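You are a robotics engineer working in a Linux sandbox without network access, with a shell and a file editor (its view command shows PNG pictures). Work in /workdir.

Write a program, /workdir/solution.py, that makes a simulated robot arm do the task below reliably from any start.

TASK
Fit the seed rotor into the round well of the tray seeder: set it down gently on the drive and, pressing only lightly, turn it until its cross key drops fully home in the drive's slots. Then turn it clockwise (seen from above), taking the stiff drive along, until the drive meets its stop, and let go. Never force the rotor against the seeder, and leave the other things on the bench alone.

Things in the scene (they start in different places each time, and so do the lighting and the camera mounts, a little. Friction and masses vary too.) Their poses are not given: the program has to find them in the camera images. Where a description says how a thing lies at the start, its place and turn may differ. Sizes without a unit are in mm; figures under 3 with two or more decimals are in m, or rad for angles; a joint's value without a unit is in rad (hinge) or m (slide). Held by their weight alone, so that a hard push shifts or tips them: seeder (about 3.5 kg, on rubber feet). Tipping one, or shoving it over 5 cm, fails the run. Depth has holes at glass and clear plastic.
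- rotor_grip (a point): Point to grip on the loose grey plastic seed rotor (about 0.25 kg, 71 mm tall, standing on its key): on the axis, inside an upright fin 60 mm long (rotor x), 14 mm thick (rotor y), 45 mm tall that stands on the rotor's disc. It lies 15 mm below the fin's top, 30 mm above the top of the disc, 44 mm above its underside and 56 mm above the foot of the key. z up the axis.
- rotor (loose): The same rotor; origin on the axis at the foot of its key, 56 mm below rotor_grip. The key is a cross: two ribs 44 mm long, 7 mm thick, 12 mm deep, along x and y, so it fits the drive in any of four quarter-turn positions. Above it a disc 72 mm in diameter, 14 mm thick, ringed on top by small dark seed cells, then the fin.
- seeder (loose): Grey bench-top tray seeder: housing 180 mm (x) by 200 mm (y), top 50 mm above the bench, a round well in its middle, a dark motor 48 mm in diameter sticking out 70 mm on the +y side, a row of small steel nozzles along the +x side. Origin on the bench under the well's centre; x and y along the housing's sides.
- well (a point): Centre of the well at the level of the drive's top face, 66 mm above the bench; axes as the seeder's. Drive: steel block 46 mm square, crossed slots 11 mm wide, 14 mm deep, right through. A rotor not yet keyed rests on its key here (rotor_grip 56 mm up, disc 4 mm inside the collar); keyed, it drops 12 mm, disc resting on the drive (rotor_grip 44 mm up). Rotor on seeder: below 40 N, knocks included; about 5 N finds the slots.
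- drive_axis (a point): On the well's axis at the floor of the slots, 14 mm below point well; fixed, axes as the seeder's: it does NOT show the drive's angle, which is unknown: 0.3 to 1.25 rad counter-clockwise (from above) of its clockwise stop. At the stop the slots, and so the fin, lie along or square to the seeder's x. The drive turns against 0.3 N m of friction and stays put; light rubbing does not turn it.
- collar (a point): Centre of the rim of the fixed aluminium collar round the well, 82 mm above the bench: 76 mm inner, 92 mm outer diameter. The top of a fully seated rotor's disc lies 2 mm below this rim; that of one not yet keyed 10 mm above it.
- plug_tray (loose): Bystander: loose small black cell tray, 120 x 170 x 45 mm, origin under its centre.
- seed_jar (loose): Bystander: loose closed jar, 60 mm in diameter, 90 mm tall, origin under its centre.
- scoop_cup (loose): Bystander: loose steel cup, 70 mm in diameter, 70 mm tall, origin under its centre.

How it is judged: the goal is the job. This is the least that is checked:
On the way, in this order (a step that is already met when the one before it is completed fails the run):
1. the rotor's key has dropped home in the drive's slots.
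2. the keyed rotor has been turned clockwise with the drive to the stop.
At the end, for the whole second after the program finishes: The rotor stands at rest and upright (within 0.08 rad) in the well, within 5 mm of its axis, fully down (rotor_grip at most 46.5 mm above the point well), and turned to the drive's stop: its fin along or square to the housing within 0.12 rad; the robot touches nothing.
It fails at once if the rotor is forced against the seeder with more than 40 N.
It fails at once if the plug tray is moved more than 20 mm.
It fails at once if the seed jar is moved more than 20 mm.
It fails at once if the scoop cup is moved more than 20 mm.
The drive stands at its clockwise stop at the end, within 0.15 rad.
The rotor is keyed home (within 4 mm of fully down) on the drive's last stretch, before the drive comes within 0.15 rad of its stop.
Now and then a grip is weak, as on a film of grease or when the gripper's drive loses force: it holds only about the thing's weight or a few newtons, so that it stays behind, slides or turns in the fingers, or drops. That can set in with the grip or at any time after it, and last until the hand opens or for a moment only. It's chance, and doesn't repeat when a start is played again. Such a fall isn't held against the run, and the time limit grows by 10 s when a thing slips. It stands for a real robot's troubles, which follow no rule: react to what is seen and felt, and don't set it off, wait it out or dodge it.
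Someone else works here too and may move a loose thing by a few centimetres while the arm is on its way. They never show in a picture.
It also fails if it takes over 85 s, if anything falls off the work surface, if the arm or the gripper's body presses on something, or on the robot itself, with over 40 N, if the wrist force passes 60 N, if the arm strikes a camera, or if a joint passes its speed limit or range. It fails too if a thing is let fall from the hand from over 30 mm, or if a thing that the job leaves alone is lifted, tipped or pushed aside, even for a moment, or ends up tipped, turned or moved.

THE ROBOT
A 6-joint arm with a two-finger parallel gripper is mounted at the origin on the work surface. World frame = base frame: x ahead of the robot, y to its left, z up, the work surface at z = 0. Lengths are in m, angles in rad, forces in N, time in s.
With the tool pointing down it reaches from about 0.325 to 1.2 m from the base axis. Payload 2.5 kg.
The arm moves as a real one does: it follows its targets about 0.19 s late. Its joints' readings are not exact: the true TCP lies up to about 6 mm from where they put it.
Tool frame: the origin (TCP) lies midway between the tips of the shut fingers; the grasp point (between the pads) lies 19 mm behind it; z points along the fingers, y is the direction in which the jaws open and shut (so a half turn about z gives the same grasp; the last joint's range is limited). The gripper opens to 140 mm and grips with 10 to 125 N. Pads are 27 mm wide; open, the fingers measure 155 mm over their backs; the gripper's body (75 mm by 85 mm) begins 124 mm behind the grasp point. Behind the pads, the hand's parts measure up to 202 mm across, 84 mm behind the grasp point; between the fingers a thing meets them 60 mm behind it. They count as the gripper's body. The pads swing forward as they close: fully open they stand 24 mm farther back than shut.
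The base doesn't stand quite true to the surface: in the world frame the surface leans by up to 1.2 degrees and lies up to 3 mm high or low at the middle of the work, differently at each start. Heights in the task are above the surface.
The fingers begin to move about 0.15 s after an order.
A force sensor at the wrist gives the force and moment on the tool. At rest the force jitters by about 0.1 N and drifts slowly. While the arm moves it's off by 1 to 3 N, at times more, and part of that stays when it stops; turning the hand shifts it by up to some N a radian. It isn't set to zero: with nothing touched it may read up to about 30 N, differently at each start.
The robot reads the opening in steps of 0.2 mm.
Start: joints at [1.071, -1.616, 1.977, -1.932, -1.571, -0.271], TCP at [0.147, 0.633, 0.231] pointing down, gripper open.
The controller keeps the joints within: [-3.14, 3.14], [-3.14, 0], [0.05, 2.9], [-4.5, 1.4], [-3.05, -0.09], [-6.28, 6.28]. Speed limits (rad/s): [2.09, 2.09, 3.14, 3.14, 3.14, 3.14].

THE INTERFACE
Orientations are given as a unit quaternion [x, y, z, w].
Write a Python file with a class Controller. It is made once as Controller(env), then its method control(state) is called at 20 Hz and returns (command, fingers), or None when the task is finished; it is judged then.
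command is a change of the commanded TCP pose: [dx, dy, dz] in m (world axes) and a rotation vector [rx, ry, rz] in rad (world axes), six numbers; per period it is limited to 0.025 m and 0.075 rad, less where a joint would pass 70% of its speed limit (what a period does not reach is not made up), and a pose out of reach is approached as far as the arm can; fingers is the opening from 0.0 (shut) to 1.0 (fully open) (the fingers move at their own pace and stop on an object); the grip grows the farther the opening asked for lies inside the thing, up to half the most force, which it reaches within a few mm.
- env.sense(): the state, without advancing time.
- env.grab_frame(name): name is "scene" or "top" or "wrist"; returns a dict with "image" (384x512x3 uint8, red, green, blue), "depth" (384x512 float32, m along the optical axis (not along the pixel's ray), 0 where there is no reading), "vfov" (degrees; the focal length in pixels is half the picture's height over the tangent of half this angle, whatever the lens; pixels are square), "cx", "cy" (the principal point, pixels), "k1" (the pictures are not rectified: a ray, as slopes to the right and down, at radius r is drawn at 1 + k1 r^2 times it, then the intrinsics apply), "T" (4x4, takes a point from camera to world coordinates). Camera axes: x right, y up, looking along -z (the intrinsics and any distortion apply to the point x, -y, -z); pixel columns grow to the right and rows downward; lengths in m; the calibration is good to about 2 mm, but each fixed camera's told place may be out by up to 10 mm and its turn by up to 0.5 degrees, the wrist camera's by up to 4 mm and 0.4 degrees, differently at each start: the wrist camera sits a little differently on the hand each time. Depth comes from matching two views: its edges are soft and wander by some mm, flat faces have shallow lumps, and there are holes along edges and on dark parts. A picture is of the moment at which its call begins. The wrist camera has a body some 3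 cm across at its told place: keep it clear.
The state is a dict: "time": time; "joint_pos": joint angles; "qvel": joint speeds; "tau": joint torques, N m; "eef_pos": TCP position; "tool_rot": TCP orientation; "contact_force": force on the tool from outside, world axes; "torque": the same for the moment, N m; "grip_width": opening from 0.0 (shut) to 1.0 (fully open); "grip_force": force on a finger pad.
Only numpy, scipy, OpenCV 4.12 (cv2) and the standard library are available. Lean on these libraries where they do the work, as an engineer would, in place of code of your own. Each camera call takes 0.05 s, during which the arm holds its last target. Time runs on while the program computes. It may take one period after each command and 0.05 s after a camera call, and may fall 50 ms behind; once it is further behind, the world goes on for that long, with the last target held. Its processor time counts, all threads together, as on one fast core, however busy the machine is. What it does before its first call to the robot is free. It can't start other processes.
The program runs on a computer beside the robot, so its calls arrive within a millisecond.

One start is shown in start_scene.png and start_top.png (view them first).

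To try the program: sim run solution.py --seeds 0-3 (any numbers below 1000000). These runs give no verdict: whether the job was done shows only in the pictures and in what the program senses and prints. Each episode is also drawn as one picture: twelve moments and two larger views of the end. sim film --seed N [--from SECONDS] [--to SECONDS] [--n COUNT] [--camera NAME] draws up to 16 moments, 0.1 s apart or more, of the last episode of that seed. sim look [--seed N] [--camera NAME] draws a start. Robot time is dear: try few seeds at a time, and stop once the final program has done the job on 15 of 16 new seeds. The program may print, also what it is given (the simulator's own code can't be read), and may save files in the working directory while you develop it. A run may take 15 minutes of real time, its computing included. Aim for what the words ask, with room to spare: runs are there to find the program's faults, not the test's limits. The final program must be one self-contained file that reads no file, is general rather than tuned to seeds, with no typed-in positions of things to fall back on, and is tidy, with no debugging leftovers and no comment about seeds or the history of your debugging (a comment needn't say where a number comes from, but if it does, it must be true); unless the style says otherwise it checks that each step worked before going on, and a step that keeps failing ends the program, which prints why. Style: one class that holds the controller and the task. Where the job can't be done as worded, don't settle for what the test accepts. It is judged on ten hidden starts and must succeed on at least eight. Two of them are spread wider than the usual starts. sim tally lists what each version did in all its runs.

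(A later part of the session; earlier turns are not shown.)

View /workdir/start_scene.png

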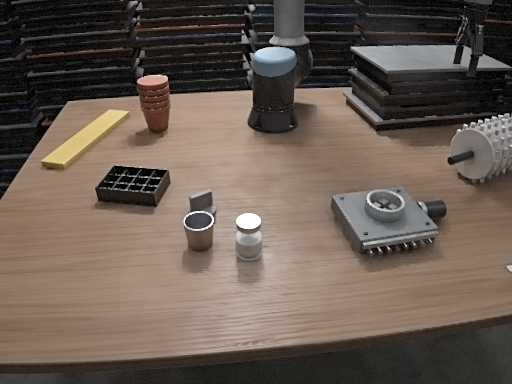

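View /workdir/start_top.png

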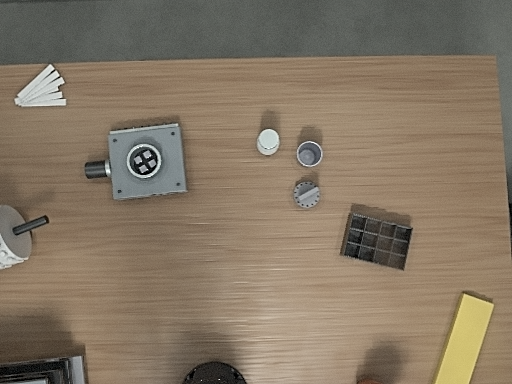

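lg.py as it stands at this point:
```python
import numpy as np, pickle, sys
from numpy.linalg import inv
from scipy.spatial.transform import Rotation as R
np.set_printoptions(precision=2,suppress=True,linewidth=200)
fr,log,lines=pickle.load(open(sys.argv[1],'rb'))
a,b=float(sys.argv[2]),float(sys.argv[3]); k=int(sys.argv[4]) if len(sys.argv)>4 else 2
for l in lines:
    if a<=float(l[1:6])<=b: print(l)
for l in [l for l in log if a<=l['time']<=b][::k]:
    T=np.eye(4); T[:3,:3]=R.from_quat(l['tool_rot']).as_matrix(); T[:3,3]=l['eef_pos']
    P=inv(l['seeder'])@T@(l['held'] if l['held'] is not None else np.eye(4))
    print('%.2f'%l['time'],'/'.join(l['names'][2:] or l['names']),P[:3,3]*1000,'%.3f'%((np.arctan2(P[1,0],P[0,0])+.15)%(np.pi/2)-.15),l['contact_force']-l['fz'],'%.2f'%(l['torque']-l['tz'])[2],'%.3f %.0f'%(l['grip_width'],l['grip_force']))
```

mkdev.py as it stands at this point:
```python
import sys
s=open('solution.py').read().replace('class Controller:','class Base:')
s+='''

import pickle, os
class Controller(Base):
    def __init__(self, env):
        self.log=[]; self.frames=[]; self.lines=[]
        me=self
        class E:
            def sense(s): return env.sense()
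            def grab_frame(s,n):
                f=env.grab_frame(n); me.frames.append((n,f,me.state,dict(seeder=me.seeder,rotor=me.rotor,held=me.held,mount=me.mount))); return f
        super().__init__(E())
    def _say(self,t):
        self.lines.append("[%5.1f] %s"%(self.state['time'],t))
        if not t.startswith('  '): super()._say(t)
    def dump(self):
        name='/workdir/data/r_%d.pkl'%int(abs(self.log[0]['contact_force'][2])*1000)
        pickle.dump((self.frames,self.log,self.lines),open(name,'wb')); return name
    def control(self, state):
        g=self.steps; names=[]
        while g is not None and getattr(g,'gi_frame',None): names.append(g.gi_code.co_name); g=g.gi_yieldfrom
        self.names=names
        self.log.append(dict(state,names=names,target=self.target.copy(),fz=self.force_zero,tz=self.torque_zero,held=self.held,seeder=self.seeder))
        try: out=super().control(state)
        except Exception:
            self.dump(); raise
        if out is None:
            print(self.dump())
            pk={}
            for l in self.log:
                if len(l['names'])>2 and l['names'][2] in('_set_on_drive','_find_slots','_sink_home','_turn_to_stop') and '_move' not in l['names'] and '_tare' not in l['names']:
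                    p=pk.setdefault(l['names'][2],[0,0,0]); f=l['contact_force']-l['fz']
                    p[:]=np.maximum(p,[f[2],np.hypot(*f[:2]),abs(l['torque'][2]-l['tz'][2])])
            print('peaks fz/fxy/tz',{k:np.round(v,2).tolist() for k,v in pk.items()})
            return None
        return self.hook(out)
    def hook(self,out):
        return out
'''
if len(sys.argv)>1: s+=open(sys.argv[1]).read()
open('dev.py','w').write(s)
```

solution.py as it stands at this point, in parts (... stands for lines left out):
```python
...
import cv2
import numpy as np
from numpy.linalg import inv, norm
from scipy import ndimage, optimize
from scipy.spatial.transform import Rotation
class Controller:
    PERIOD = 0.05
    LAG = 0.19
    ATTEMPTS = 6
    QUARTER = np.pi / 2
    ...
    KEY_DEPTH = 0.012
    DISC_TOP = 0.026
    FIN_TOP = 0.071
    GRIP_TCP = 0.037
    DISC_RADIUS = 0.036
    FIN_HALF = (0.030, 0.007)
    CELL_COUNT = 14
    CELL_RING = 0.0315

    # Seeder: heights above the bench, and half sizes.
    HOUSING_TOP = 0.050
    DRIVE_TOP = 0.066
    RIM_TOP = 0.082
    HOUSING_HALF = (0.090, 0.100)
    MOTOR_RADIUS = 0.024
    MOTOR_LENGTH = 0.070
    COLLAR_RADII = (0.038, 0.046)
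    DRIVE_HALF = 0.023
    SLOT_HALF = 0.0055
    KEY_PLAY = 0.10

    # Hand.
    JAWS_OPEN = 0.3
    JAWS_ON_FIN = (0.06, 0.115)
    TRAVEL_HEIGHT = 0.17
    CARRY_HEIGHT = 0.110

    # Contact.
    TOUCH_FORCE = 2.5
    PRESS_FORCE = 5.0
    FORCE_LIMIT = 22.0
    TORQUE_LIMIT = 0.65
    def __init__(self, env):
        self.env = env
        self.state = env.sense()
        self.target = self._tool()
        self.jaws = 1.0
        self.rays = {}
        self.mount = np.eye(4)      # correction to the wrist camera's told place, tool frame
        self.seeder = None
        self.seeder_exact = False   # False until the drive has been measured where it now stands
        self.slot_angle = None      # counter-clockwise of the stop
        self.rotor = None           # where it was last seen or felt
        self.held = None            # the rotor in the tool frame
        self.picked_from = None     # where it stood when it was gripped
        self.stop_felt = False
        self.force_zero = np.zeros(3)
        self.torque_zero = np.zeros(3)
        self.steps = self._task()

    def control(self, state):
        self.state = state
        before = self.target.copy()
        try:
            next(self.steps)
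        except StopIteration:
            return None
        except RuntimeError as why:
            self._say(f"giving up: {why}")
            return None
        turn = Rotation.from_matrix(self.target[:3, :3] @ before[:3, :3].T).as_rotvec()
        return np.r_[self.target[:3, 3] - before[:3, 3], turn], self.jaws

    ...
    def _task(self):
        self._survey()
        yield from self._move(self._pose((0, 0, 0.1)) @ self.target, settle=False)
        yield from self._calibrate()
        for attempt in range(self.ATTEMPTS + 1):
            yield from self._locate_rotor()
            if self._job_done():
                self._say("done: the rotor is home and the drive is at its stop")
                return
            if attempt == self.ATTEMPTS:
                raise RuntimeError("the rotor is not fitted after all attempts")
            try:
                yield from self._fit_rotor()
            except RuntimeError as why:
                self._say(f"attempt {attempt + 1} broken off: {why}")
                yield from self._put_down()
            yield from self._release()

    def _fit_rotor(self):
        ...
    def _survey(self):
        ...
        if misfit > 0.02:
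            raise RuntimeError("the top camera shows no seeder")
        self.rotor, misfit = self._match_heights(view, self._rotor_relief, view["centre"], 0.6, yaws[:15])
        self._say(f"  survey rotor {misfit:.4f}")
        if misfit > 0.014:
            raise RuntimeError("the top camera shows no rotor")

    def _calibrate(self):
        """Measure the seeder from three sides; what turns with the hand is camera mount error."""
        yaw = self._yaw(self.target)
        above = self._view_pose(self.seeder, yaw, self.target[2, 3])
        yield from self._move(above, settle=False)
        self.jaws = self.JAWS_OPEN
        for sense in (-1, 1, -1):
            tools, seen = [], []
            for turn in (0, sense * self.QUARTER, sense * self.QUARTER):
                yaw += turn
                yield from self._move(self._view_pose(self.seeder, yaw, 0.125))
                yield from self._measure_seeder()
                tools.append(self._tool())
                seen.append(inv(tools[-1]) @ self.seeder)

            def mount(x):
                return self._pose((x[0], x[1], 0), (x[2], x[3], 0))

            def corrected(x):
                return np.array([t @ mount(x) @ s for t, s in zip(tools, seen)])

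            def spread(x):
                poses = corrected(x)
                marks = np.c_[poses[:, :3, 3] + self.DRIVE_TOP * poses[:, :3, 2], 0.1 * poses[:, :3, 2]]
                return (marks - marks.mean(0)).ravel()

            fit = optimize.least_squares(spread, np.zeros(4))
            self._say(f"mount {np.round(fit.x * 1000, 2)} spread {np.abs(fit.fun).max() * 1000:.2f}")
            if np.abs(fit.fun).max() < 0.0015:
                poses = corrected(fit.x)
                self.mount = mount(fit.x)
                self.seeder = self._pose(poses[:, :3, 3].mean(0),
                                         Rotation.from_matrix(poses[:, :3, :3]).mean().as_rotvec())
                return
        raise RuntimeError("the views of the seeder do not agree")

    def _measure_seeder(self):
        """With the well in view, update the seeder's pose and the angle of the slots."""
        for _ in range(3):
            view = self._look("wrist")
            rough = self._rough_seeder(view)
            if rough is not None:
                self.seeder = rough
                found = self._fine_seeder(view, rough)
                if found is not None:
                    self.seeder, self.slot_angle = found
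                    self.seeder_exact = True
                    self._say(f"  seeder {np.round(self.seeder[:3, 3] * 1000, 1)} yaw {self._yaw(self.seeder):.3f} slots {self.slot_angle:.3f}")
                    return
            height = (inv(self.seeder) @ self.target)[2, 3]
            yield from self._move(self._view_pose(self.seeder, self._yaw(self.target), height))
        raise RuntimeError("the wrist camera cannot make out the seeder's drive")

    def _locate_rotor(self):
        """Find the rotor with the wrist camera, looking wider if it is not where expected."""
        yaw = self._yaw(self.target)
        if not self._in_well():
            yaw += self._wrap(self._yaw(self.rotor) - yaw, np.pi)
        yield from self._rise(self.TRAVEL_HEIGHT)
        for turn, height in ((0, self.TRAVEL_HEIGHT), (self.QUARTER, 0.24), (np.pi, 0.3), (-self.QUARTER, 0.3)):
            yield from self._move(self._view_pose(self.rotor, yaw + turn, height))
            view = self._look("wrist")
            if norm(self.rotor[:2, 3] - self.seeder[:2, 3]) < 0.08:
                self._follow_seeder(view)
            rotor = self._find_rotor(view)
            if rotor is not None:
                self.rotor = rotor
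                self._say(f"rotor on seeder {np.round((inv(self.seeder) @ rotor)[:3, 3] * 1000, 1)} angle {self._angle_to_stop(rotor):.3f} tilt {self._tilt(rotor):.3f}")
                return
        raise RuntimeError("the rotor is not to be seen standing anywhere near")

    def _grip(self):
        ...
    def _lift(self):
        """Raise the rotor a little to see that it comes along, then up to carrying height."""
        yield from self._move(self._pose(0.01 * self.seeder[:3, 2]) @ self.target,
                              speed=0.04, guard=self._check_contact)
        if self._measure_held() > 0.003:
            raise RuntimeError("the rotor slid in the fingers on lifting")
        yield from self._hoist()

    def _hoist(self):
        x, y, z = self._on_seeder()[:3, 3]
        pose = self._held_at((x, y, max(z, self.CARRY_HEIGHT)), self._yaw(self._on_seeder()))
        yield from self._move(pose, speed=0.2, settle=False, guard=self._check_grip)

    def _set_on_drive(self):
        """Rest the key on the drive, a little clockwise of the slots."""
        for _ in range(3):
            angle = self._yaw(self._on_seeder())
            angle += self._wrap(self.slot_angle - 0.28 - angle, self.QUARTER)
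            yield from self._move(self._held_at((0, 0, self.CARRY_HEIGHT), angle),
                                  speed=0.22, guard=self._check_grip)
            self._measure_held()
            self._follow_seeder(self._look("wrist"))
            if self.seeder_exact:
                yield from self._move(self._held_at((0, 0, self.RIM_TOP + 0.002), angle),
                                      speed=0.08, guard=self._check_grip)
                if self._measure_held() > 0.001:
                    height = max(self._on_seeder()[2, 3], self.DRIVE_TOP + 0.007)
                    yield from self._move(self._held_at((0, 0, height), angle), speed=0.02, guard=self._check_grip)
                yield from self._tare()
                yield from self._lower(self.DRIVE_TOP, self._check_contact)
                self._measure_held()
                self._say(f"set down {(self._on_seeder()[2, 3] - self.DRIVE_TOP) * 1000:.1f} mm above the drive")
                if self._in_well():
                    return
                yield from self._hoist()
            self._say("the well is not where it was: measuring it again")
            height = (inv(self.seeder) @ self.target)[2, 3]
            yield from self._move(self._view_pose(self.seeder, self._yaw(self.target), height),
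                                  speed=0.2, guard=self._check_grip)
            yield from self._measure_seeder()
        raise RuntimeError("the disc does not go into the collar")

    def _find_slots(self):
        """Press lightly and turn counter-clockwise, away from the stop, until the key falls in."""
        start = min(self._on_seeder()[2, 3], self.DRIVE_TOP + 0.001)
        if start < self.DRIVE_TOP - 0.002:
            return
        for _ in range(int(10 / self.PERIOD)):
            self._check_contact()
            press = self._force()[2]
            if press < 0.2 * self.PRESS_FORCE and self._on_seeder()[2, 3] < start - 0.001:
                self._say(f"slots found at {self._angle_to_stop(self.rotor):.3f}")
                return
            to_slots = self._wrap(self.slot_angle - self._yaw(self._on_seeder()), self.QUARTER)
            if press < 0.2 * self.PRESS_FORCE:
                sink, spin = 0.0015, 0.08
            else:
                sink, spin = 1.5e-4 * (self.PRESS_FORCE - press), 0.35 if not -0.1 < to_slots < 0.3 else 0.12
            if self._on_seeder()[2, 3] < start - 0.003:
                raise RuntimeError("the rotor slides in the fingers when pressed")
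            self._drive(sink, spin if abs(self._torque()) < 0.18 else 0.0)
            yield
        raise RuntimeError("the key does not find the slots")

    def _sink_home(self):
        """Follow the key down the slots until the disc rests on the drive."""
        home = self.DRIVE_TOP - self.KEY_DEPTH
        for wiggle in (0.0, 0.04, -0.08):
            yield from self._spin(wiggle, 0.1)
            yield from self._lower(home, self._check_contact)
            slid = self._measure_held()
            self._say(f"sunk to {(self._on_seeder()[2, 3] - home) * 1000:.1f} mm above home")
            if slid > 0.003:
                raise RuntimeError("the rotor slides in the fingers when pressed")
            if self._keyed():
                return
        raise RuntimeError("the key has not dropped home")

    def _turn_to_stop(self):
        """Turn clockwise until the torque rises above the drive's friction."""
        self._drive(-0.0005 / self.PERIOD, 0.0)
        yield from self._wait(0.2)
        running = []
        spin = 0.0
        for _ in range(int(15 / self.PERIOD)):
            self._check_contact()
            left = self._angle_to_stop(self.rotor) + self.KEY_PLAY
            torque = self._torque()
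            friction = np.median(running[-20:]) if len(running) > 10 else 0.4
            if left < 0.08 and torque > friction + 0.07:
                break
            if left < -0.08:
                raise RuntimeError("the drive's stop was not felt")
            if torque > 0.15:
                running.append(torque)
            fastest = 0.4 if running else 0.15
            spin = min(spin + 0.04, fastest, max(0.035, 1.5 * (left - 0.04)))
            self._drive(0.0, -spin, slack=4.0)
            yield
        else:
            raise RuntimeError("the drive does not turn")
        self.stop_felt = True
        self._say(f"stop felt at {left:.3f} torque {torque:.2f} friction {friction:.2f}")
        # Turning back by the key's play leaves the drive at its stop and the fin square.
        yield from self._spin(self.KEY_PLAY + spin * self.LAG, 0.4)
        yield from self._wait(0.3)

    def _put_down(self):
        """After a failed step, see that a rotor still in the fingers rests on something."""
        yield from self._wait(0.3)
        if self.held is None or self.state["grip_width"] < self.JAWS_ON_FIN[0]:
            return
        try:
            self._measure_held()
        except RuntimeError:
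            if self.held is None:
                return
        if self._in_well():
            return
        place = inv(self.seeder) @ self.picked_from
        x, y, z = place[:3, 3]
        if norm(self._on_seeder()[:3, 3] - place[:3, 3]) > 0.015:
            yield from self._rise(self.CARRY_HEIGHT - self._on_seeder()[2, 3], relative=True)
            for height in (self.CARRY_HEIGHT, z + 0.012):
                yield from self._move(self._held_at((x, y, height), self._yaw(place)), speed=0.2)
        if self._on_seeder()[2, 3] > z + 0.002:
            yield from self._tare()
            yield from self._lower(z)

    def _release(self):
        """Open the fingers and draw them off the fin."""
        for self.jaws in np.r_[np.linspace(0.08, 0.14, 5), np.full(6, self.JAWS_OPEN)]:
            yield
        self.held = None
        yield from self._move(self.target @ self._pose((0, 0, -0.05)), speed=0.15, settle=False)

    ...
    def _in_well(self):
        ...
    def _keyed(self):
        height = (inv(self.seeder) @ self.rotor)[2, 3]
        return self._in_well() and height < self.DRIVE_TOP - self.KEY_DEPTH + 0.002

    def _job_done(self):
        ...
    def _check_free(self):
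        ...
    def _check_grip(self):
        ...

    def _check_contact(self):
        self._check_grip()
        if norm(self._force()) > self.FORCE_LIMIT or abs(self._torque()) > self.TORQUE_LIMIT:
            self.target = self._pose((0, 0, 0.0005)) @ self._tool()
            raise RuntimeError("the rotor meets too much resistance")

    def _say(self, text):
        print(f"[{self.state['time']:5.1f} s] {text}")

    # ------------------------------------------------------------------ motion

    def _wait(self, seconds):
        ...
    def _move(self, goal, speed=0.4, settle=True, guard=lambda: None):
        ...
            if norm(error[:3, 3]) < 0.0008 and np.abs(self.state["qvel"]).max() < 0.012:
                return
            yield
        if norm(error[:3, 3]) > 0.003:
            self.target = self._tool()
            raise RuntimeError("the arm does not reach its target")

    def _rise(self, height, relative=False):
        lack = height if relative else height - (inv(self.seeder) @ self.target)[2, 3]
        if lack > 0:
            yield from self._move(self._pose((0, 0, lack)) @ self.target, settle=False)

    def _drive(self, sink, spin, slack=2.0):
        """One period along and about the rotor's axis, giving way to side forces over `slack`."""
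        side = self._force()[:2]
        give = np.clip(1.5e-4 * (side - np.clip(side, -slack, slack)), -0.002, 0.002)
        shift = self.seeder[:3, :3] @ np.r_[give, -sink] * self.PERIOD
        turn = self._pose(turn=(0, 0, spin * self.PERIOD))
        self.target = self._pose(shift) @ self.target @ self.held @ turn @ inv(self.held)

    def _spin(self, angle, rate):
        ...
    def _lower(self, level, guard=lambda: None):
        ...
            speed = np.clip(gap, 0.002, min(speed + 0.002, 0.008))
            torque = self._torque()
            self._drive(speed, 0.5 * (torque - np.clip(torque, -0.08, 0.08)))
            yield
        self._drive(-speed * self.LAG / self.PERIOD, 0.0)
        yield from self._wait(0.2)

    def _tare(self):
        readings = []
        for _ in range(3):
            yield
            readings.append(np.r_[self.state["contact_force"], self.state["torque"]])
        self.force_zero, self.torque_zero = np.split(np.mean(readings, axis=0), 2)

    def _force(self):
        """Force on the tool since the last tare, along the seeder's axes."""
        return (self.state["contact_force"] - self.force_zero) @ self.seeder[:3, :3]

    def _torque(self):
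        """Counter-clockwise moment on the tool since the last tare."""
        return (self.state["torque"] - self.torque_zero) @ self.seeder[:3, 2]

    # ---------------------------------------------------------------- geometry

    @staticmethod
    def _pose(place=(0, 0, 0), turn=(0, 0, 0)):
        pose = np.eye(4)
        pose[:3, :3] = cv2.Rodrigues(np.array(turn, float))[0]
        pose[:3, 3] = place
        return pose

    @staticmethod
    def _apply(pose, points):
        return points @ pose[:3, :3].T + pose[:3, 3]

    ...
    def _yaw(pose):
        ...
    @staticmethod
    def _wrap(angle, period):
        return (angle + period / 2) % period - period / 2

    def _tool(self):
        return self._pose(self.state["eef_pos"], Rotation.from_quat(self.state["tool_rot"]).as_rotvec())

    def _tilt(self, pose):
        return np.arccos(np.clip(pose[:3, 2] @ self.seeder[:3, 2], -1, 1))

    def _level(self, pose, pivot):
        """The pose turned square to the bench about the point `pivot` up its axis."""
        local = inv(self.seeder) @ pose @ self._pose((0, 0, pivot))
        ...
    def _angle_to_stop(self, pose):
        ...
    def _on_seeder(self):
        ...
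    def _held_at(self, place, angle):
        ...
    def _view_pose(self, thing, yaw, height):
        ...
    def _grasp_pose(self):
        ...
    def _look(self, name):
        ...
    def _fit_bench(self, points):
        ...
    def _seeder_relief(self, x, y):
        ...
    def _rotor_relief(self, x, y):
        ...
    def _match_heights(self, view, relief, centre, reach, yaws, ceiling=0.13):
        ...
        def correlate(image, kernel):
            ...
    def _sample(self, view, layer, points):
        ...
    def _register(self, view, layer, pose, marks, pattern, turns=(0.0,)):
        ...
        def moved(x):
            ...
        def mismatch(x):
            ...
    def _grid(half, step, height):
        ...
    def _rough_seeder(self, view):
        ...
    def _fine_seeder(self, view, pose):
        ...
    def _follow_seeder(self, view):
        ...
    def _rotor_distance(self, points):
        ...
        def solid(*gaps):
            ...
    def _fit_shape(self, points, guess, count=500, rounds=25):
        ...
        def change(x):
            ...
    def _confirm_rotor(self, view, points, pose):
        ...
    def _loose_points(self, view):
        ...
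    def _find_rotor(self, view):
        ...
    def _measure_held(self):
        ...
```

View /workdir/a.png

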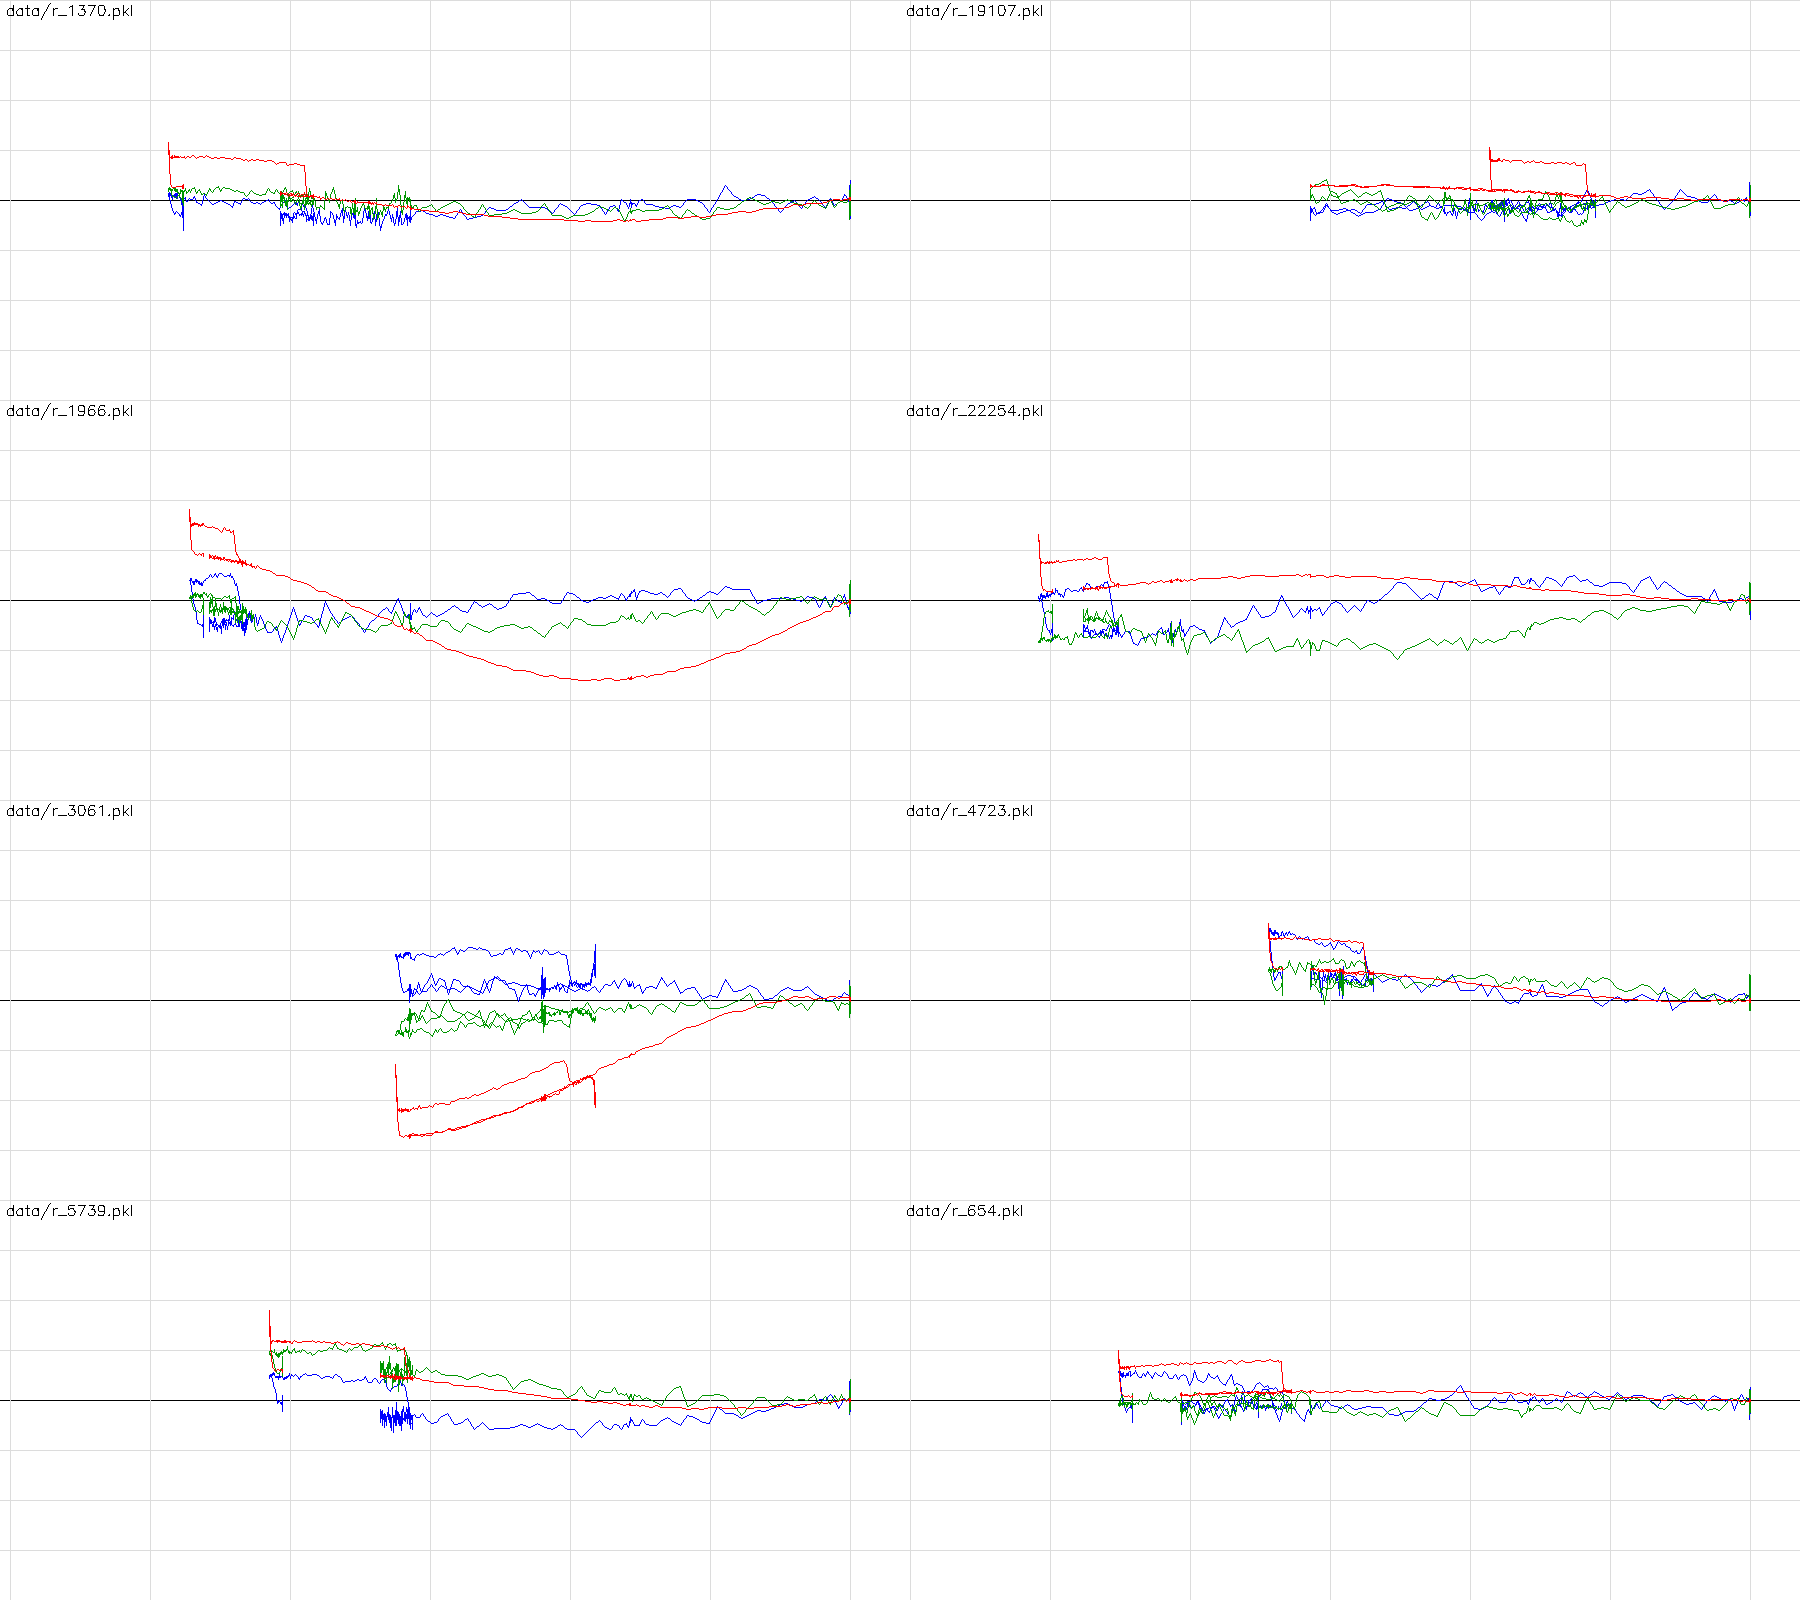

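```bash
cd /workdir; cat > tq3.py <<'E'
import numpy as np, pickle, glob, cv2, sys
from scipy.spatial.transform import Rotation as R
np.set_printoptions(precision=2,suppress=True,linewidth=200)
for p in sys.argv[1:]:
    fr,log,lines=pickle.load(open(p,'rb'))
    W=np.array([np.r_[l['contact_force'],l['torque'][2]] for l in log])
    yaw=np.array([np.arctan2(*R.from_quat(l['tool_rot']).as_matrix()[[1,0],0]) for l in log])
    A=np.c_[np.ones(len(yaw)),np.cos(yaw),np.sin(yaw)]
    m=np.array(['_calibrate' in l['names'] for l in log])
    c=np.linalg.lstsq(A[m],W[m],rcond=None)[0]; r=W-A@c
    tare=np.array(['_set_on_drive' in l['names'] and '_tare' in l['names'] for l in log]); end=np.array([l['names'][-2:]==['_turn_to_stop','_wait'] or l['names'][-1:]==['_release'] for l in log]); 
    print(p,'amp',np.hypot(c[1],c[2]),'res',r[m].std(0),'end-tare',r[-8:].mean(0)-r[tare].mean(0))
E
python3 tq3.py data/r_*
```

```text
data/r_1370.pkl amp [0.81 0.84 0.21 0.17] res [0.58 0.52 0.54 0.01] end-tare [ 0.82 -0.13  1.95  0.01]
data/r_19107.pkl amp [0.53 0.6  0.07 0.07] res [0.54 0.52 0.61 0.01] end-tare [-0.67  0.5   2.41 -0.  ]
data/r_1966.pkl amp [1.56 1.55 0.1  0.64] res [0.45 0.55 0.63 0.01] end-tare [ 0.37 -0.37  1.68 -0.01]
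data/r_22254.pkl amp [2.5  2.45 0.13 0.12] res [0.5  0.57 0.58 0.01] end-tare [ 0.4  -0.61  2.6  -0.  ]
data/r_3061.pkl amp [0.88 0.88 0.13 0.7 ] res [0.6  0.55 0.61 0.01] end-tare [ 0.01  1.    2.04 -0.  ]
data/r_4723.pkl amp [1.22 1.26 0.27 0.16] res [0.51 0.53 0.52 0.01] end-tare [-0.05  0.55  2.99  0.  ]
data/r_5739.pkl amp [1.93 1.76 0.1  0.19] res [0.51 0.54 0.67 0.01] end-tare [ 0.13  0.04  2.08 -0.  ]
data/r_654.pkl amp [0.64 0.58 0.11 0.05] res [0.53 0.49 0.59 0.01] end-tare [ 0.2  -0.21  3.03  0.  ]
```

```bash
cd /workdir; python3 - <<'E'
s=open('solution.py').read()
def rep(a,b):
    global s
    assert s.count(a)==1,(s.count(a),a); s=s.replace(a,b)
def between(a,b,new):
    global s
    i=s.index(a); j=s.index(b,i); s=s[:i]+new+s[j:]
rep("""        self.force_zero = np.zeros(3)
        self.torque_zero = np.zeros(3)
""","""        self.sensor_swing = np.zeros((2, 6))    # share of the wrench that goes with the hand's heading
        self.sensor_zero = np.zeros(6)
""")
rep("""        yield from self._calibrate()
""","""        yield from self._calibrate_sensor(self._calibrate_camera())
""")
rep("    def _calibrate(self):\n",'''    def _calibrate_sensor(self, free_motion):
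        """While a motion turns the empty hand, learn how the force sensor's zero goes with it."""
        rows, readings = [], []
        for _ in free_motion:
            rows.append(np.r_[self._heading(), 1.0])
            readings.append(self._wrench())
            yield
        self.sensor_swing = np.linalg.lstsq(rows, readings, rcond=None)[0][:2]

    def _calibrate_camera(self):
''')
between("    def _tare(self)","    # ---------------------------------------------------------------- geometry",'''    def _tare(self):
        readings = []
        for _ in range(3):
            yield
            readings.append(self._wrench())
        self.sensor_zero += np.mean(readings, axis=0)

    def _heading(self):
        return self._tool()[:2, 0]

    def _wrench(self):
        reading = np.r_[self.state["contact_force"], self.state["torque"]]
        return reading - self._heading() @ self.sensor_swing - self.sensor_zero

    def _force(self):
        """Force on the tool since the last tare, along the seeder's axes."""
        return self._wrench()[:3] @ self.seeder[:3, :3]

    def _torque(self):
        """Moment about the tool's axis since the last tare, counter-clockwise seen from above."""
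        return -self._wrench()[3:] @ self._tool()[:3, 2]

''')
rep("    TRAVEL_HEIGHT =","    FIRM_GRIP = 35.0\n    TRAVEL_HEIGHT =")
rep('''    def _say(self''','''    def _check_firm(self):
        self._check_contact()
        if self.state["grip_force"] < self.FIRM_GRIP:
            raise RuntimeError("the grip has gone weak")

    def _say(self''')
rep("speed=0.04, guard=self._check_contact)","speed=0.04, guard=self._check_firm)")
rep("""            self._check_contact()
            press =""","""            self._check_firm()
            press =""")
rep("""            self._check_contact()
            left =""","""            self._check_firm()
            left =""")
between("        if self._in_well():\n            return\n        place =","    def _release",'''        x, y, z = self._on_seeder()[:3, 3]
        if self.seeder_exact and np.hypot(x, y) < 0.004:
            if z > self.RIM_TOP:
                yield from self._tare()
            yield from self._lower(self.DRIVE_TOP if z > self.DRIVE_TOP - 0.001 else self.HOME)
            return
        place = inv(self.seeder) @ self.picked_from
        if norm(place[:3, 3] - (x, y, z)) > 0.015:
            yield from self._rise(self.CARRY_HEIGHT - z)
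            for height in (self.CARRY_HEIGHT, place[2, 3] + 0.012):
                yield from self._move(self._held_at((*place[:2, 3], height), self._yaw(place)), speed=0.2)
        if self._on_seeder()[2, 3] > place[2, 3] + 0.002:
            yield from self._tare()
            yield from self._lower(place[2, 3])

''')
between("    def _rise(self","    def _drive",'''    def _rise(self, distance):
        if distance > 0:
            yield from self._move(self._pose((0, 0, distance)) @ self.target, settle=False)

''')
rep("yield from self._rise(self.TRAVEL_HEIGHT)","yield from self._rise(self.TRAVEL_HEIGHT - self._tool_height())")
rep("yield from self._move(self._pose((0, 0, 0.1)) @ self.target, settle=False)","yield from self._rise(0.1)")
s=s.replace("            height = (inv(self.seeder) @ self.target)[2, 3]\n","").replace("self._yaw(self.target), height)","self._yaw(self.target), self._tool_height())")
rep("    def _tilt(self",'''    def _tool_height(self):
        return (inv(self.seeder) @ self.target)[2, 3]

    def _tilt(self''')
rep("    RIM_TOP = 0.082\n","    HOME = DRIVE_TOP - KEY_DEPTH\n    RIM_TOP = 0.082\n")
rep("        home = self.DRIVE_TOP - self.KEY_DEPTH\n","")
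rep("self._lower(home,","self._lower(self.HOME,")
rep("[2, 3] - home)","[2, 3] - self.HOME)")
rep("height < self.DRIVE_TOP - self.KEY_DEPTH + 0.002","height < self.HOME + 0.002")
open('solution.py','w').write(s)
d=open('mkdev.py').read()
d=d.replace("fz=self.force_zero,tz=self.torque_zero","fz=state['contact_force']-self._wrench()[:3],tz=state['torque']-self._wrench()[3:]").replace("    def control(self, state):\n","    def control(self, state):\n        self.state=state\n")
open('mkdev.py','w').write(d)
E
cat > hook1.py <<'E'
    fired=None
    def hook(self,out):
        key=int(abs(self.log[0]['contact_force'][2])*1000)
        d={22254:0.19,5739:0.30,19107:0.105,654:0.06,4723:0.03,3061:0.15,1966:0.085,1370:0.01}[key]
        t=self.state['time']
        if self.fired is None and '_set_on_drive' in self.names and self.held is not None and norm(self._on_seeder()[:2,3])<d+0.02*(d>0.02):
            self.fired=t; self._say('INJECT drop at %s'%self._on_seeder()[:3,3].round(3))
        if self.fired is not None and t<self.fired+0.3: return out[0],0.106
        return out
E
python3 mkdev.py hook1.py; sim run dev.py --seeds 0-4
```

```text
seed 0: ran (48.76 s, 1.06 s of it while the program computed)
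  peaks (forces smoothed over 0.04 s; joint_speed as a share of its limit): {'wrist_N': 5.53, 'joint_speed': 0.38}
  printed:
    [ 10.7 s] mount [ 2.46 -0.23 -5.44  1.81] spread 0.12
    [ 13.0 s] rotor on seeder [  35.4 -224.8   -0.7] angle 0.824 tilt 0.000
    [ 18.9 s] INJECT drop at [ 0.033 -0.205  0.11 ]
    [ 19.4 s] attempt 1 broken off: the rotor is not in the fingers
    [ 21.9 s] rotor on seeder [  25.4 -158.6   -0.6] angle 0.665 tilt 0.000
    [ 34.2 s] set down 0.3 mm above the drive
    [ 36.5 s] slots found at 0.445
    [ 39.6 s] sunk to 0.2 mm above home
    [ 44.2 s] stop felt at -0.008 torque 0.40 friction 0.31
    [ 47.2 s] rotor on seeder [-0.8 -0.4 54. ] angle -0.005 tilt 0.000
    [ 47.2 s] done: the rotor is home and the drive is at its stop
    /workdir/data/r_22254.pkl
    peaks fz/fxy/tz {'_set_on_drive': [4.03, 1.29, 0.02], '_find_slots': [3.98, 1.0, 0.02], '_sink_home': [4.0, 0.88, 0.02], '_turn_to_stop': [1.3, 4.68, 0.44]}
seed 1: ran (58.53 s, 1.08 s of it while the program computed)
  peaks (forces smoothed over 0.04 s; joint_speed as a share of its limit): {'wrist_N': 6.9, 'joint_speed': 0.38}
  printed:
    [ 10.6 s] mount [ 1.85  3.22 -1.41  2.02] spread 0.14
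    [ 13.3 s] rotor on seeder [-3.157e+02 -3.119e+02  2.000e-01] angle 0.788 tilt 0.000
    [ 20.1 s] INJECT drop at [-0.222 -0.219  0.11 ]
    [ 20.6 s] attempt 1 broken off: the rotor is not in the fingers
    [ 22.8 s] rotor on seeder [-181.7 -178.9   -0.2] angle 0.820 tilt 0.000
    [ 26.8 s] attempt 2 broken off: the grip has gone weak
    [ 29.9 s] rotor on seeder [-181.8 -179.    -0.2] angle 0.824 tilt 0.000
    [ 42.8 s] set down -0.0 mm above the drive
    [ 45.0 s] slots found at 0.901
    [ 48.2 s] sunk to 0.0 mm above home
    [ 54.0 s] stop felt at -0.011 torque 0.43 friction 0.31
    [ 57.0 s] rotor on seeder [-0.7  0.1 54.2] angle -0.003 tilt 0.000
    [ 57.0 s] done: the rotor is home and the drive is at its stop
    /workdir/data/r_5739.pkl
    peaks fz/fxy/tz {'_set_on_drive': [4.31, 1.33, 0.03], '_find_slots': [4.36, 0.86, 0.02], '_sink_home': [4.39, 0.8, 0.03], '_turn_to_stop': [1.83, 4.32, 0.46]}
seed 2: ran (49.25 s, 1.25 s of it while the program computed)
  peaks (forces smoothed over 0.04 s; joint_speed as a share of its limit): {'wrist_N': 4.44, 'joint_speed': 0.5}; upsets: ['rotor was moved 19 mm at 12.5 s']
  printed:
    [ 10.7 s] mount [ 3.12 -0.47  3.06  0.52] spread 0.11
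    [ 13.1 s] rotor on seeder [ 205.  -162.4   -0.4] angle 1.327 tilt 0.000
    [ 19.9 s] INJECT drop at [ 0.095 -0.075  0.11 ]
    [ 20.4 s] attempt 1 broken off: the rotor is not in the fingers
    [ 22.8 s] rotor on seeder [ 61.5 -45.6  55. ] angle 0.161 tilt 0.312
    [ 34.4 s] set down 0.1 mm above the drive
    [ 36.6 s] slots found at 0.627
    [ 39.7 s] sunk to 0.2 mm above home
    [ 44.7 s] stop felt at -0.006 torque 0.38 friction 0.30
    [ 47.7 s] rotor on seeder [-0.4 -0.1 54.1] angle -0.009 tilt 0.000
    [ 47.7 s] done: the rotor is home and the drive is at its stop
    /workdir/data/r_19107.pkl
    peaks fz/fxy/tz {'_set_on_drive': [3.65, 0.77, 0.01], '_find_slots': [4.01, 0.88, 0.03], '_sink_home': [4.64, 1.29, 0.02], '_turn_to_stop': [0.91, 1.94, 0.43]}
seed 3: stopped at 85.00 s: out of time (85.0 s, 3.38 s of it while the program computed)
  peaks (forces smoothed over 0.04 s; joint_speed as a share of its limit): {'wrist_N': 6.93, 'joint_speed': 0.44}; upsets: ['rotor was moved 25 mm at 4.8 s']
  printed:
    [ 10.4 s] mount [ 0.26  0.66 -3.    2.58] spread 0.06
    [ 12.9 s] rotor on seeder [  18.2 -305.8   -0.6] angle 0.334 tilt 0.000
    [ 20.2 s] INJECT drop at [ 0.005 -0.074  0.11 ]
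    [ 24.9 s] set down 2.9 mm above the drive
    [ 25.4 s] the well is not where it was: measuring it again
    [ 31.8 s] set down 3.1 mm above the drive
    [ 32.3 s] the well is not where it was: measuring it again
    [ 38.7 s] set down 2.7 mm above the drive
    [ 39.2 s] the well is not where it was: measuring it again
    [ 40.4 s] attempt 1 broken off: the disc does not go into the collar
    [ 59.8 s] rotor on seeder [  17.7 -315.    -1.1] angle 0.139 tilt 0.000
    [ 75.2 s] set down 0.3 mm above the drive
    [ 77.6 s] slots found at 1.130
    [ 80.6 s] sunk to 0.4 mm above home
seed 4: ran (48.27 s, 1.22 s of it while the program computed)
  peaks (forces smoothed over 0.04 s; joint_speed as a share of its limit): {'wrist_N': 21.7, 'joint_speed': 0.4}
  printed:
    [ 10.6 s] mount [-0.53  0.67 -1.25  2.64] spread 0.06
    [ 12.7 s] rotor on seeder [  54.1 -200.1   -0.4] angle 0.417 tilt 0.000
    [ 19.4 s] INJECT drop at [ 0.011 -0.042  0.11 ]
    [ 19.9 s] attempt 1 broken off: the rotor is not in the fingers
    [ 22.2 s] rotor on seeder [ 2.5 -6.7 66.3] angle 0.447 tilt 0.409
    [ 33.4 s] set down 0.1 mm above the drive
    [ 35.6 s] slots found at 0.627
    [ 38.7 s] sunk to 0.1 mm above home
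    [ 43.7 s] stop felt at -0.008 torque 0.41 friction 0.30
    [ 46.8 s] rotor on seeder [-0.7 -0.4 54. ] angle -0.002 tilt 0.000
    [ 46.8 s] done: the rotor is home and the drive is at its stop
    /workdir/data/r_4723.pkl
    peaks fz/fxy/tz {'_set_on_drive': [4.16, 1.31, 0.02], '_find_slots': [4.23, 0.79, 0.03], '_sink_home': [4.14, 0.95, 0.02], '_turn_to_stop': [1.64, 5.15, 0.46]}
seed 0 drawn, picture: /workdir/pics/film_24_0.png
seed 1 drawn, picture: /workdir/pics/film_24_1.png
seed 2 drawn, picture: /workdir/pics/film_24_2.png
seed 3 drawn, picture: /workdir/pics/film_24_3.png
seed 4 drawn, picture: /workdir/pics/film_24_4.png
5 run
```

```bash
cd /workdir; sim film --seed 3 --from 20 --to 62 --n 16 --camera wrist; python3 lg.py data/r_4723.pkl 22 29.5 3
```

```text
picture: /workdir/pics/part_0_3.png
[ 22.2]   rough: misfit 0.0152 collar 0.70 outline 0.92 rise 0.3
[ 22.2]   seeder change [0.1 0.1 0. ] 0.004
[ 22.2]   shape: disc 2291 fin 1028 share 0.98 tilt 0.409
[ 22.2]   cells: 0.85 shift [ 0.3 -0.5] -0.079
[ 22.2] rotor on seeder [ 2.5 -6.7 66.3] angle 0.447 tilt 0.409
[ 23.5]   shape: disc 2222 fin 1106 share 0.95 tilt 0.400
[ 23.5]   cells: 0.79 shift [0.1 0.5] -0.016
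[ 26.2]   shape: disc 2287 fin 630 share 0.98 tilt 0.404
[ 26.2]   cells: 0.86 shift [ 0.2 -0.3] -0.049
[ 26.2]   held [-0.3 -0.3 37.4] yaw 3.138
[ 26.9]   shape: disc 2295 fin 642 share 0.97 tilt 0.407
[ 26.9]   cells: 0.89 shift [ 0.1 -0. ] -0.031
[ 26.9]   held [-0.2 -0.4 37.4] yaw 3.141
[ 28.2]   shape: disc 2187 fin 642 share 0.98 tilt 0.007
[ 28.2]   cells: 0.91 shift [ 0.1 -0.5] -0.018
[ 28.2]   held [-0.  -0.2 37.4] yaw 3.141
[ 28.3]   rough: misfit 0.0154 collar 0.92 outline 0.96 rise 0.3
[ 28.3]   seeder change [ 0.1 -0.6  0. ] 0.003
[ 29.2]   shape: disc 2239 fin 620 share 0.98 tilt 0.006
[ 29.2]   cells: 0.88 shift [0.3 0.2] -0.018
[ 29.2]   held [-0.  -0.4 37.3] yaw -3.141
22.00 _move [-18.59  42.61 173.3 ] 0.394 [ 0.27  1.19 -0.46] -0.01 0.299 0
22.15 _move [-20.59  47.04 170.82] 0.395 [ 0.16  0.15 -0.38] 0.01 0.299 0
22.47 _grip/_move [-21.05  48.24 170.22] 0.394 [ 0.07  0.21 -0.12] -0.01 0.299 0
22.62 _grip/_move [-20.8   47.22 169.49] 0.397 [ 0.59 -0.49  0.03] -0.01 0.299 0
22.77 _grip/_move [-20.38  42.   165.03] 0.408 [-0.67 -0.27  1.34] -0.04 0.299 0
22.92 _grip/_move [-19.87  33.83 158.14] 0.425 [ 0.19 -0.   -0.72] -0.11 0.299 0
23.07 _grip/_move [-19.24  26.88 152.63] 0.440 [-0.29  0.9  -1.47] -0.16 0.299 0
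23.22 _grip/_move [-18.75  24.27 150.86] 0.446 [ 0.12  0.98 -0.44] -0.18 0.299 0
23.37 _grip/_move [-18.38  23.67 150.72] 0.447 [-0.37  0.06 -0.6 ] -0.18 0.299 0
23.57 _grip/_tare [-18.26  23.49 150.73] 0.447 [-0.09  0.11 -0.38] -0.19 0.299 0
23.72 _grip/_move [-18.22  23.47 150.76] 0.447 [-0.01  0.03  0.08] 0.00 0.299 0
23.87 _grip/_move [-18.03  23.27 150.33] 0.447 [0.09 0.2  0.3 ] -0.00 0.299 0
24.02 _grip/_move [-17.3   22.25 147.6 ] 0.447 [0.21 0.63 0.32] -0.01 0.299 0
24.17 _grip/_move [-15.85  20.1  142.17] 0.448 [0.37 0.75 0.07] 0.01 0.299 0
24.32 _grip/_move [-13.85  17.15 134.67] 0.448 [ 0.16  0.38 -0.01] 0.00 0.299 0
24.47 _grip/_move [-11.59  13.76 126.1 ] 0.449 [ 0.65  0.1  -0.55] 0.00 0.299 0
24.62 _grip/_move [ -9.31  10.33 117.5 ] 0.450 [ 0.03  0.48 -0.35] 0.00 0.299 0
24.77 _grip/_move [ -7.31   7.31 109.88] 0.451 [1.01 0.04 0.1 ] -0.00 0.299 0
24.92 _grip/_move [ -5.86   5.07 104.27] 0.452 [-0.1  -0.03 -0.68] 0.00 0.299 0
25.07 _grip/_move [ -5.14   4.   101.59] 0.452 [ 0.28 -0.02 -0.32] 0.01 0.299 0
25.22 _grip/_move [ -4.94   3.75 100.91] 0.452 [ 0.21  0.31 -0.03] 0.01 0.299 0
25.37 _grip/_tare [ -4.87   3.68 100.78] 0.452 [ 0.11  0.11 -0.07] -0.00 0.299 0
25.52 _grip [ -4.86   3.68 100.75] 0.452 [-0.05 -0.12 -0.1 ] -0.00 0.299 0
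25.67 _grip [ -4.85   3.7  100.77] 0.452 [ 0.07 -0.1   0.14] 0.01 0.138 0
25.82 _grip [ -4.84   3.71 100.76] 0.452 [ 0.72  0.05 -0.05] 0.10 0.104 0
25.97 _grip [ -4.73   3.79 100.9 ] 0.452 [-0.41  1.01  2.54] -0.05 0.088 61
26.12 _grip [ -4.74   3.78 100.89] 0.452 [-0.44  1.01  2.42] -0.04 0.088 61
26.32 _lift/_move [ 3.31 -8.04 66.4 ] 0.452 [-0.06  0.96  1.67] 0.01 0.088 61
26.47 _lift/_move [ 3.09 -8.17 67.44] 0.452 [ 1.35  0.13 -3.85] 0.27 0.088 61
26.62 _lift/_move [ 3.02 -8.2  70.99] 0.452 [ 0.45  0.28 -3.05] 0.10 0.088 61
26.77 _lift/_move [ 2.95 -8.19 74.38] 0.452 [ 0.07  0.15 -3.34] 0.00 0.088 61
26.92 _lift/_move [ 2.97 -8.21 75.61] 0.452 [-0.24  0.36 -3.21] -0.00 0.088 61
27.12 _lift/_hoist/_move [ 2.8  -8.41 76.12] 0.452 [-0.59  1.38 -4.3 ] -0.01 0.088 61
27.27 _lift/_hoist/_move [ 2.39 -8.63 79.85] 0.454 [-0.43  1.36 -3.39] 0.01 0.088 61
27.42 _lift/_hoist/_move [ 2.19 -9.08 88.72] 0.456 [-0.67  0.64 -3.96] 0.08 0.088 61
27.57 _lift/_hoist/_move [ 2.37 -9.17 99.72] 0.454 [-0.2  -1.15 -1.68] 0.13 0.088 61
27.72 _set_on_drive/_move [  2.75  -8.38 107.06] 0.448 [ 0.41 -2.17 -2.68] 0.17 0.088 61
27.87 _set_on_drive/_move [  1.27  -4.12 109.18] 0.421 [-0.23 -0.66 -2.07] 0.18 0.088 61
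28.02 _set_on_drive/_move [  0.13  -1.1  109.61] 0.401 [-0.11 -0.42 -2.9 ] 0.19 0.088 61
28.17 _set_on_drive/_move [ -0.2   -0.32 109.68] 0.395 [-0.33 -0.4  -3.34] 0.20 0.088 61
28.48 _set_on_drive/_move [ -0.22  -0.19 109.66] 0.394 [-0.05 -0.62 -2.99] 0.18 0.088 61
28.62 _set_on_drive/_move [ -0.1   -0.14 107.28] 0.394 [-0.25 -0.34 -2.33] 0.19 0.088 61
28.77 _set_on_drive/_move [-0.12 -0.12 99.89] 0.394 [-0.02 -0.19 -3.08] 0.19 0.088 61
28.93 _set_on_drive/_move [-0.25 -0.13 90.86] 0.394 [-0.06  0.14 -2.94] 0.17 0.088 61
29.07 _set_on_drive/_move [-0.4  -0.15 85.48] 0.394 [ 0.24  0.15 -3.07] 0.18 0.088 61
29.23 _set_on_drive/_move [-0.34 -0.11 84.06] 0.394 [-0.05 -0.22 -3.21] 0.18 0.088 61
29.43 _set_on_drive/_tare [-0.28 -0.09 83.84] 0.394 [ 0.03 -0.23 -3.21] 0.18 0.088 61
```

View /workdir/pics/part_0_3.png

```bash
cd /workdir; sim film --seed 3 --from 20 --to 26 --n 8 --camera scene; sim tally
```

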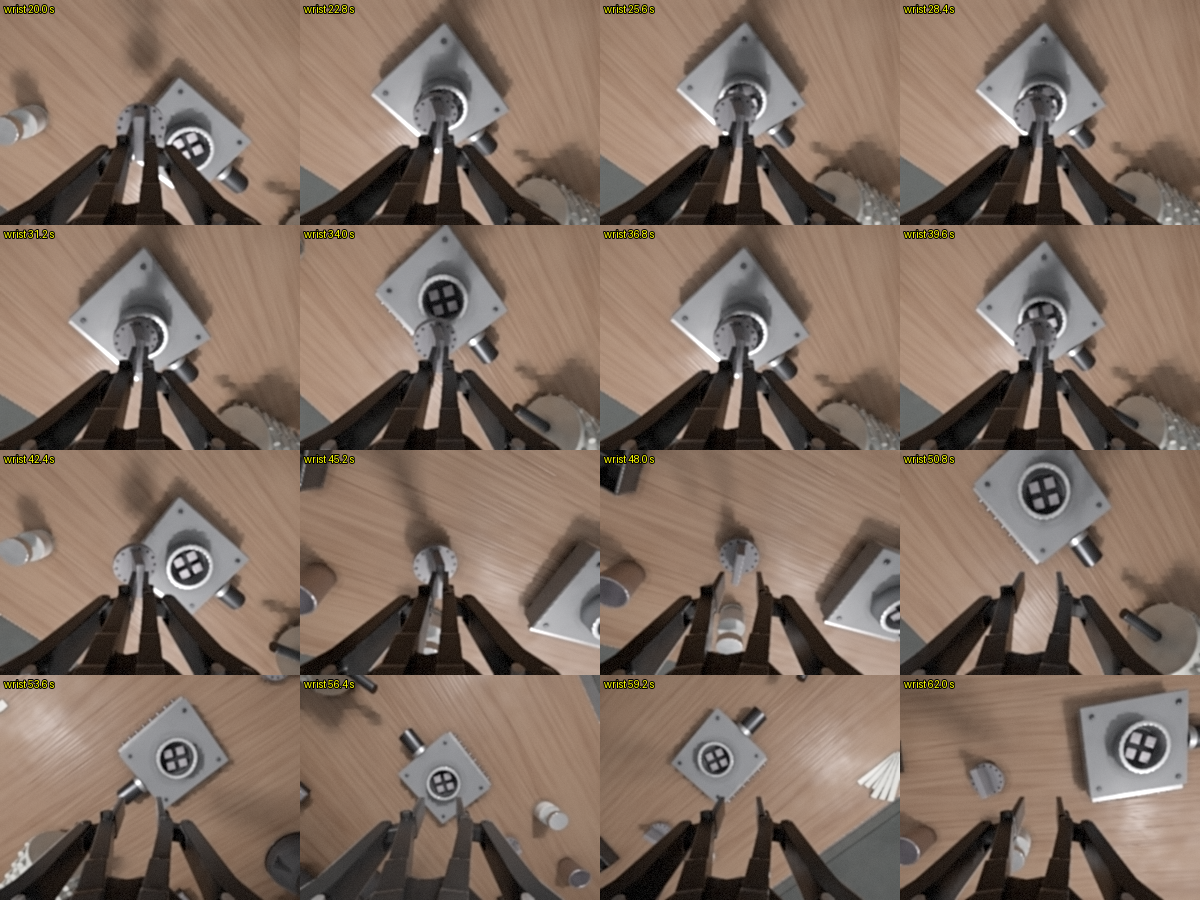

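```text
picture: /workdir/pics/part_1_3.png
version 1, probe0.py: 8 runs, on seeds 0-7; peak wrist force 0 N, highest fall 0 mm, largest shift of a thing to be left alone 0 mm
version 2, probe1.py: 3 runs, on seeds 0-2; peak wrist force 15 N, highest fall 0 mm, largest shift of a thing to be left alone 0 mm
version 3, dev.py: 2 runs, on seeds 0-1; peak wrist force 6 N, highest fall 0 mm, largest shift of a thing to be left alone 0 mm
version 4, dev.py: 6 runs, on seeds 2-7; peak wrist force 7 N, highest fall 0 mm, largest shift of a thing to be left alone 0 mm
version 5, dev.py: 5 runs, on seeds 0-4; peak wrist force 22 N, highest fall 78 mm, largest shift of a thing to be left alone 0 mm
The program as it stands hasn't run.
```

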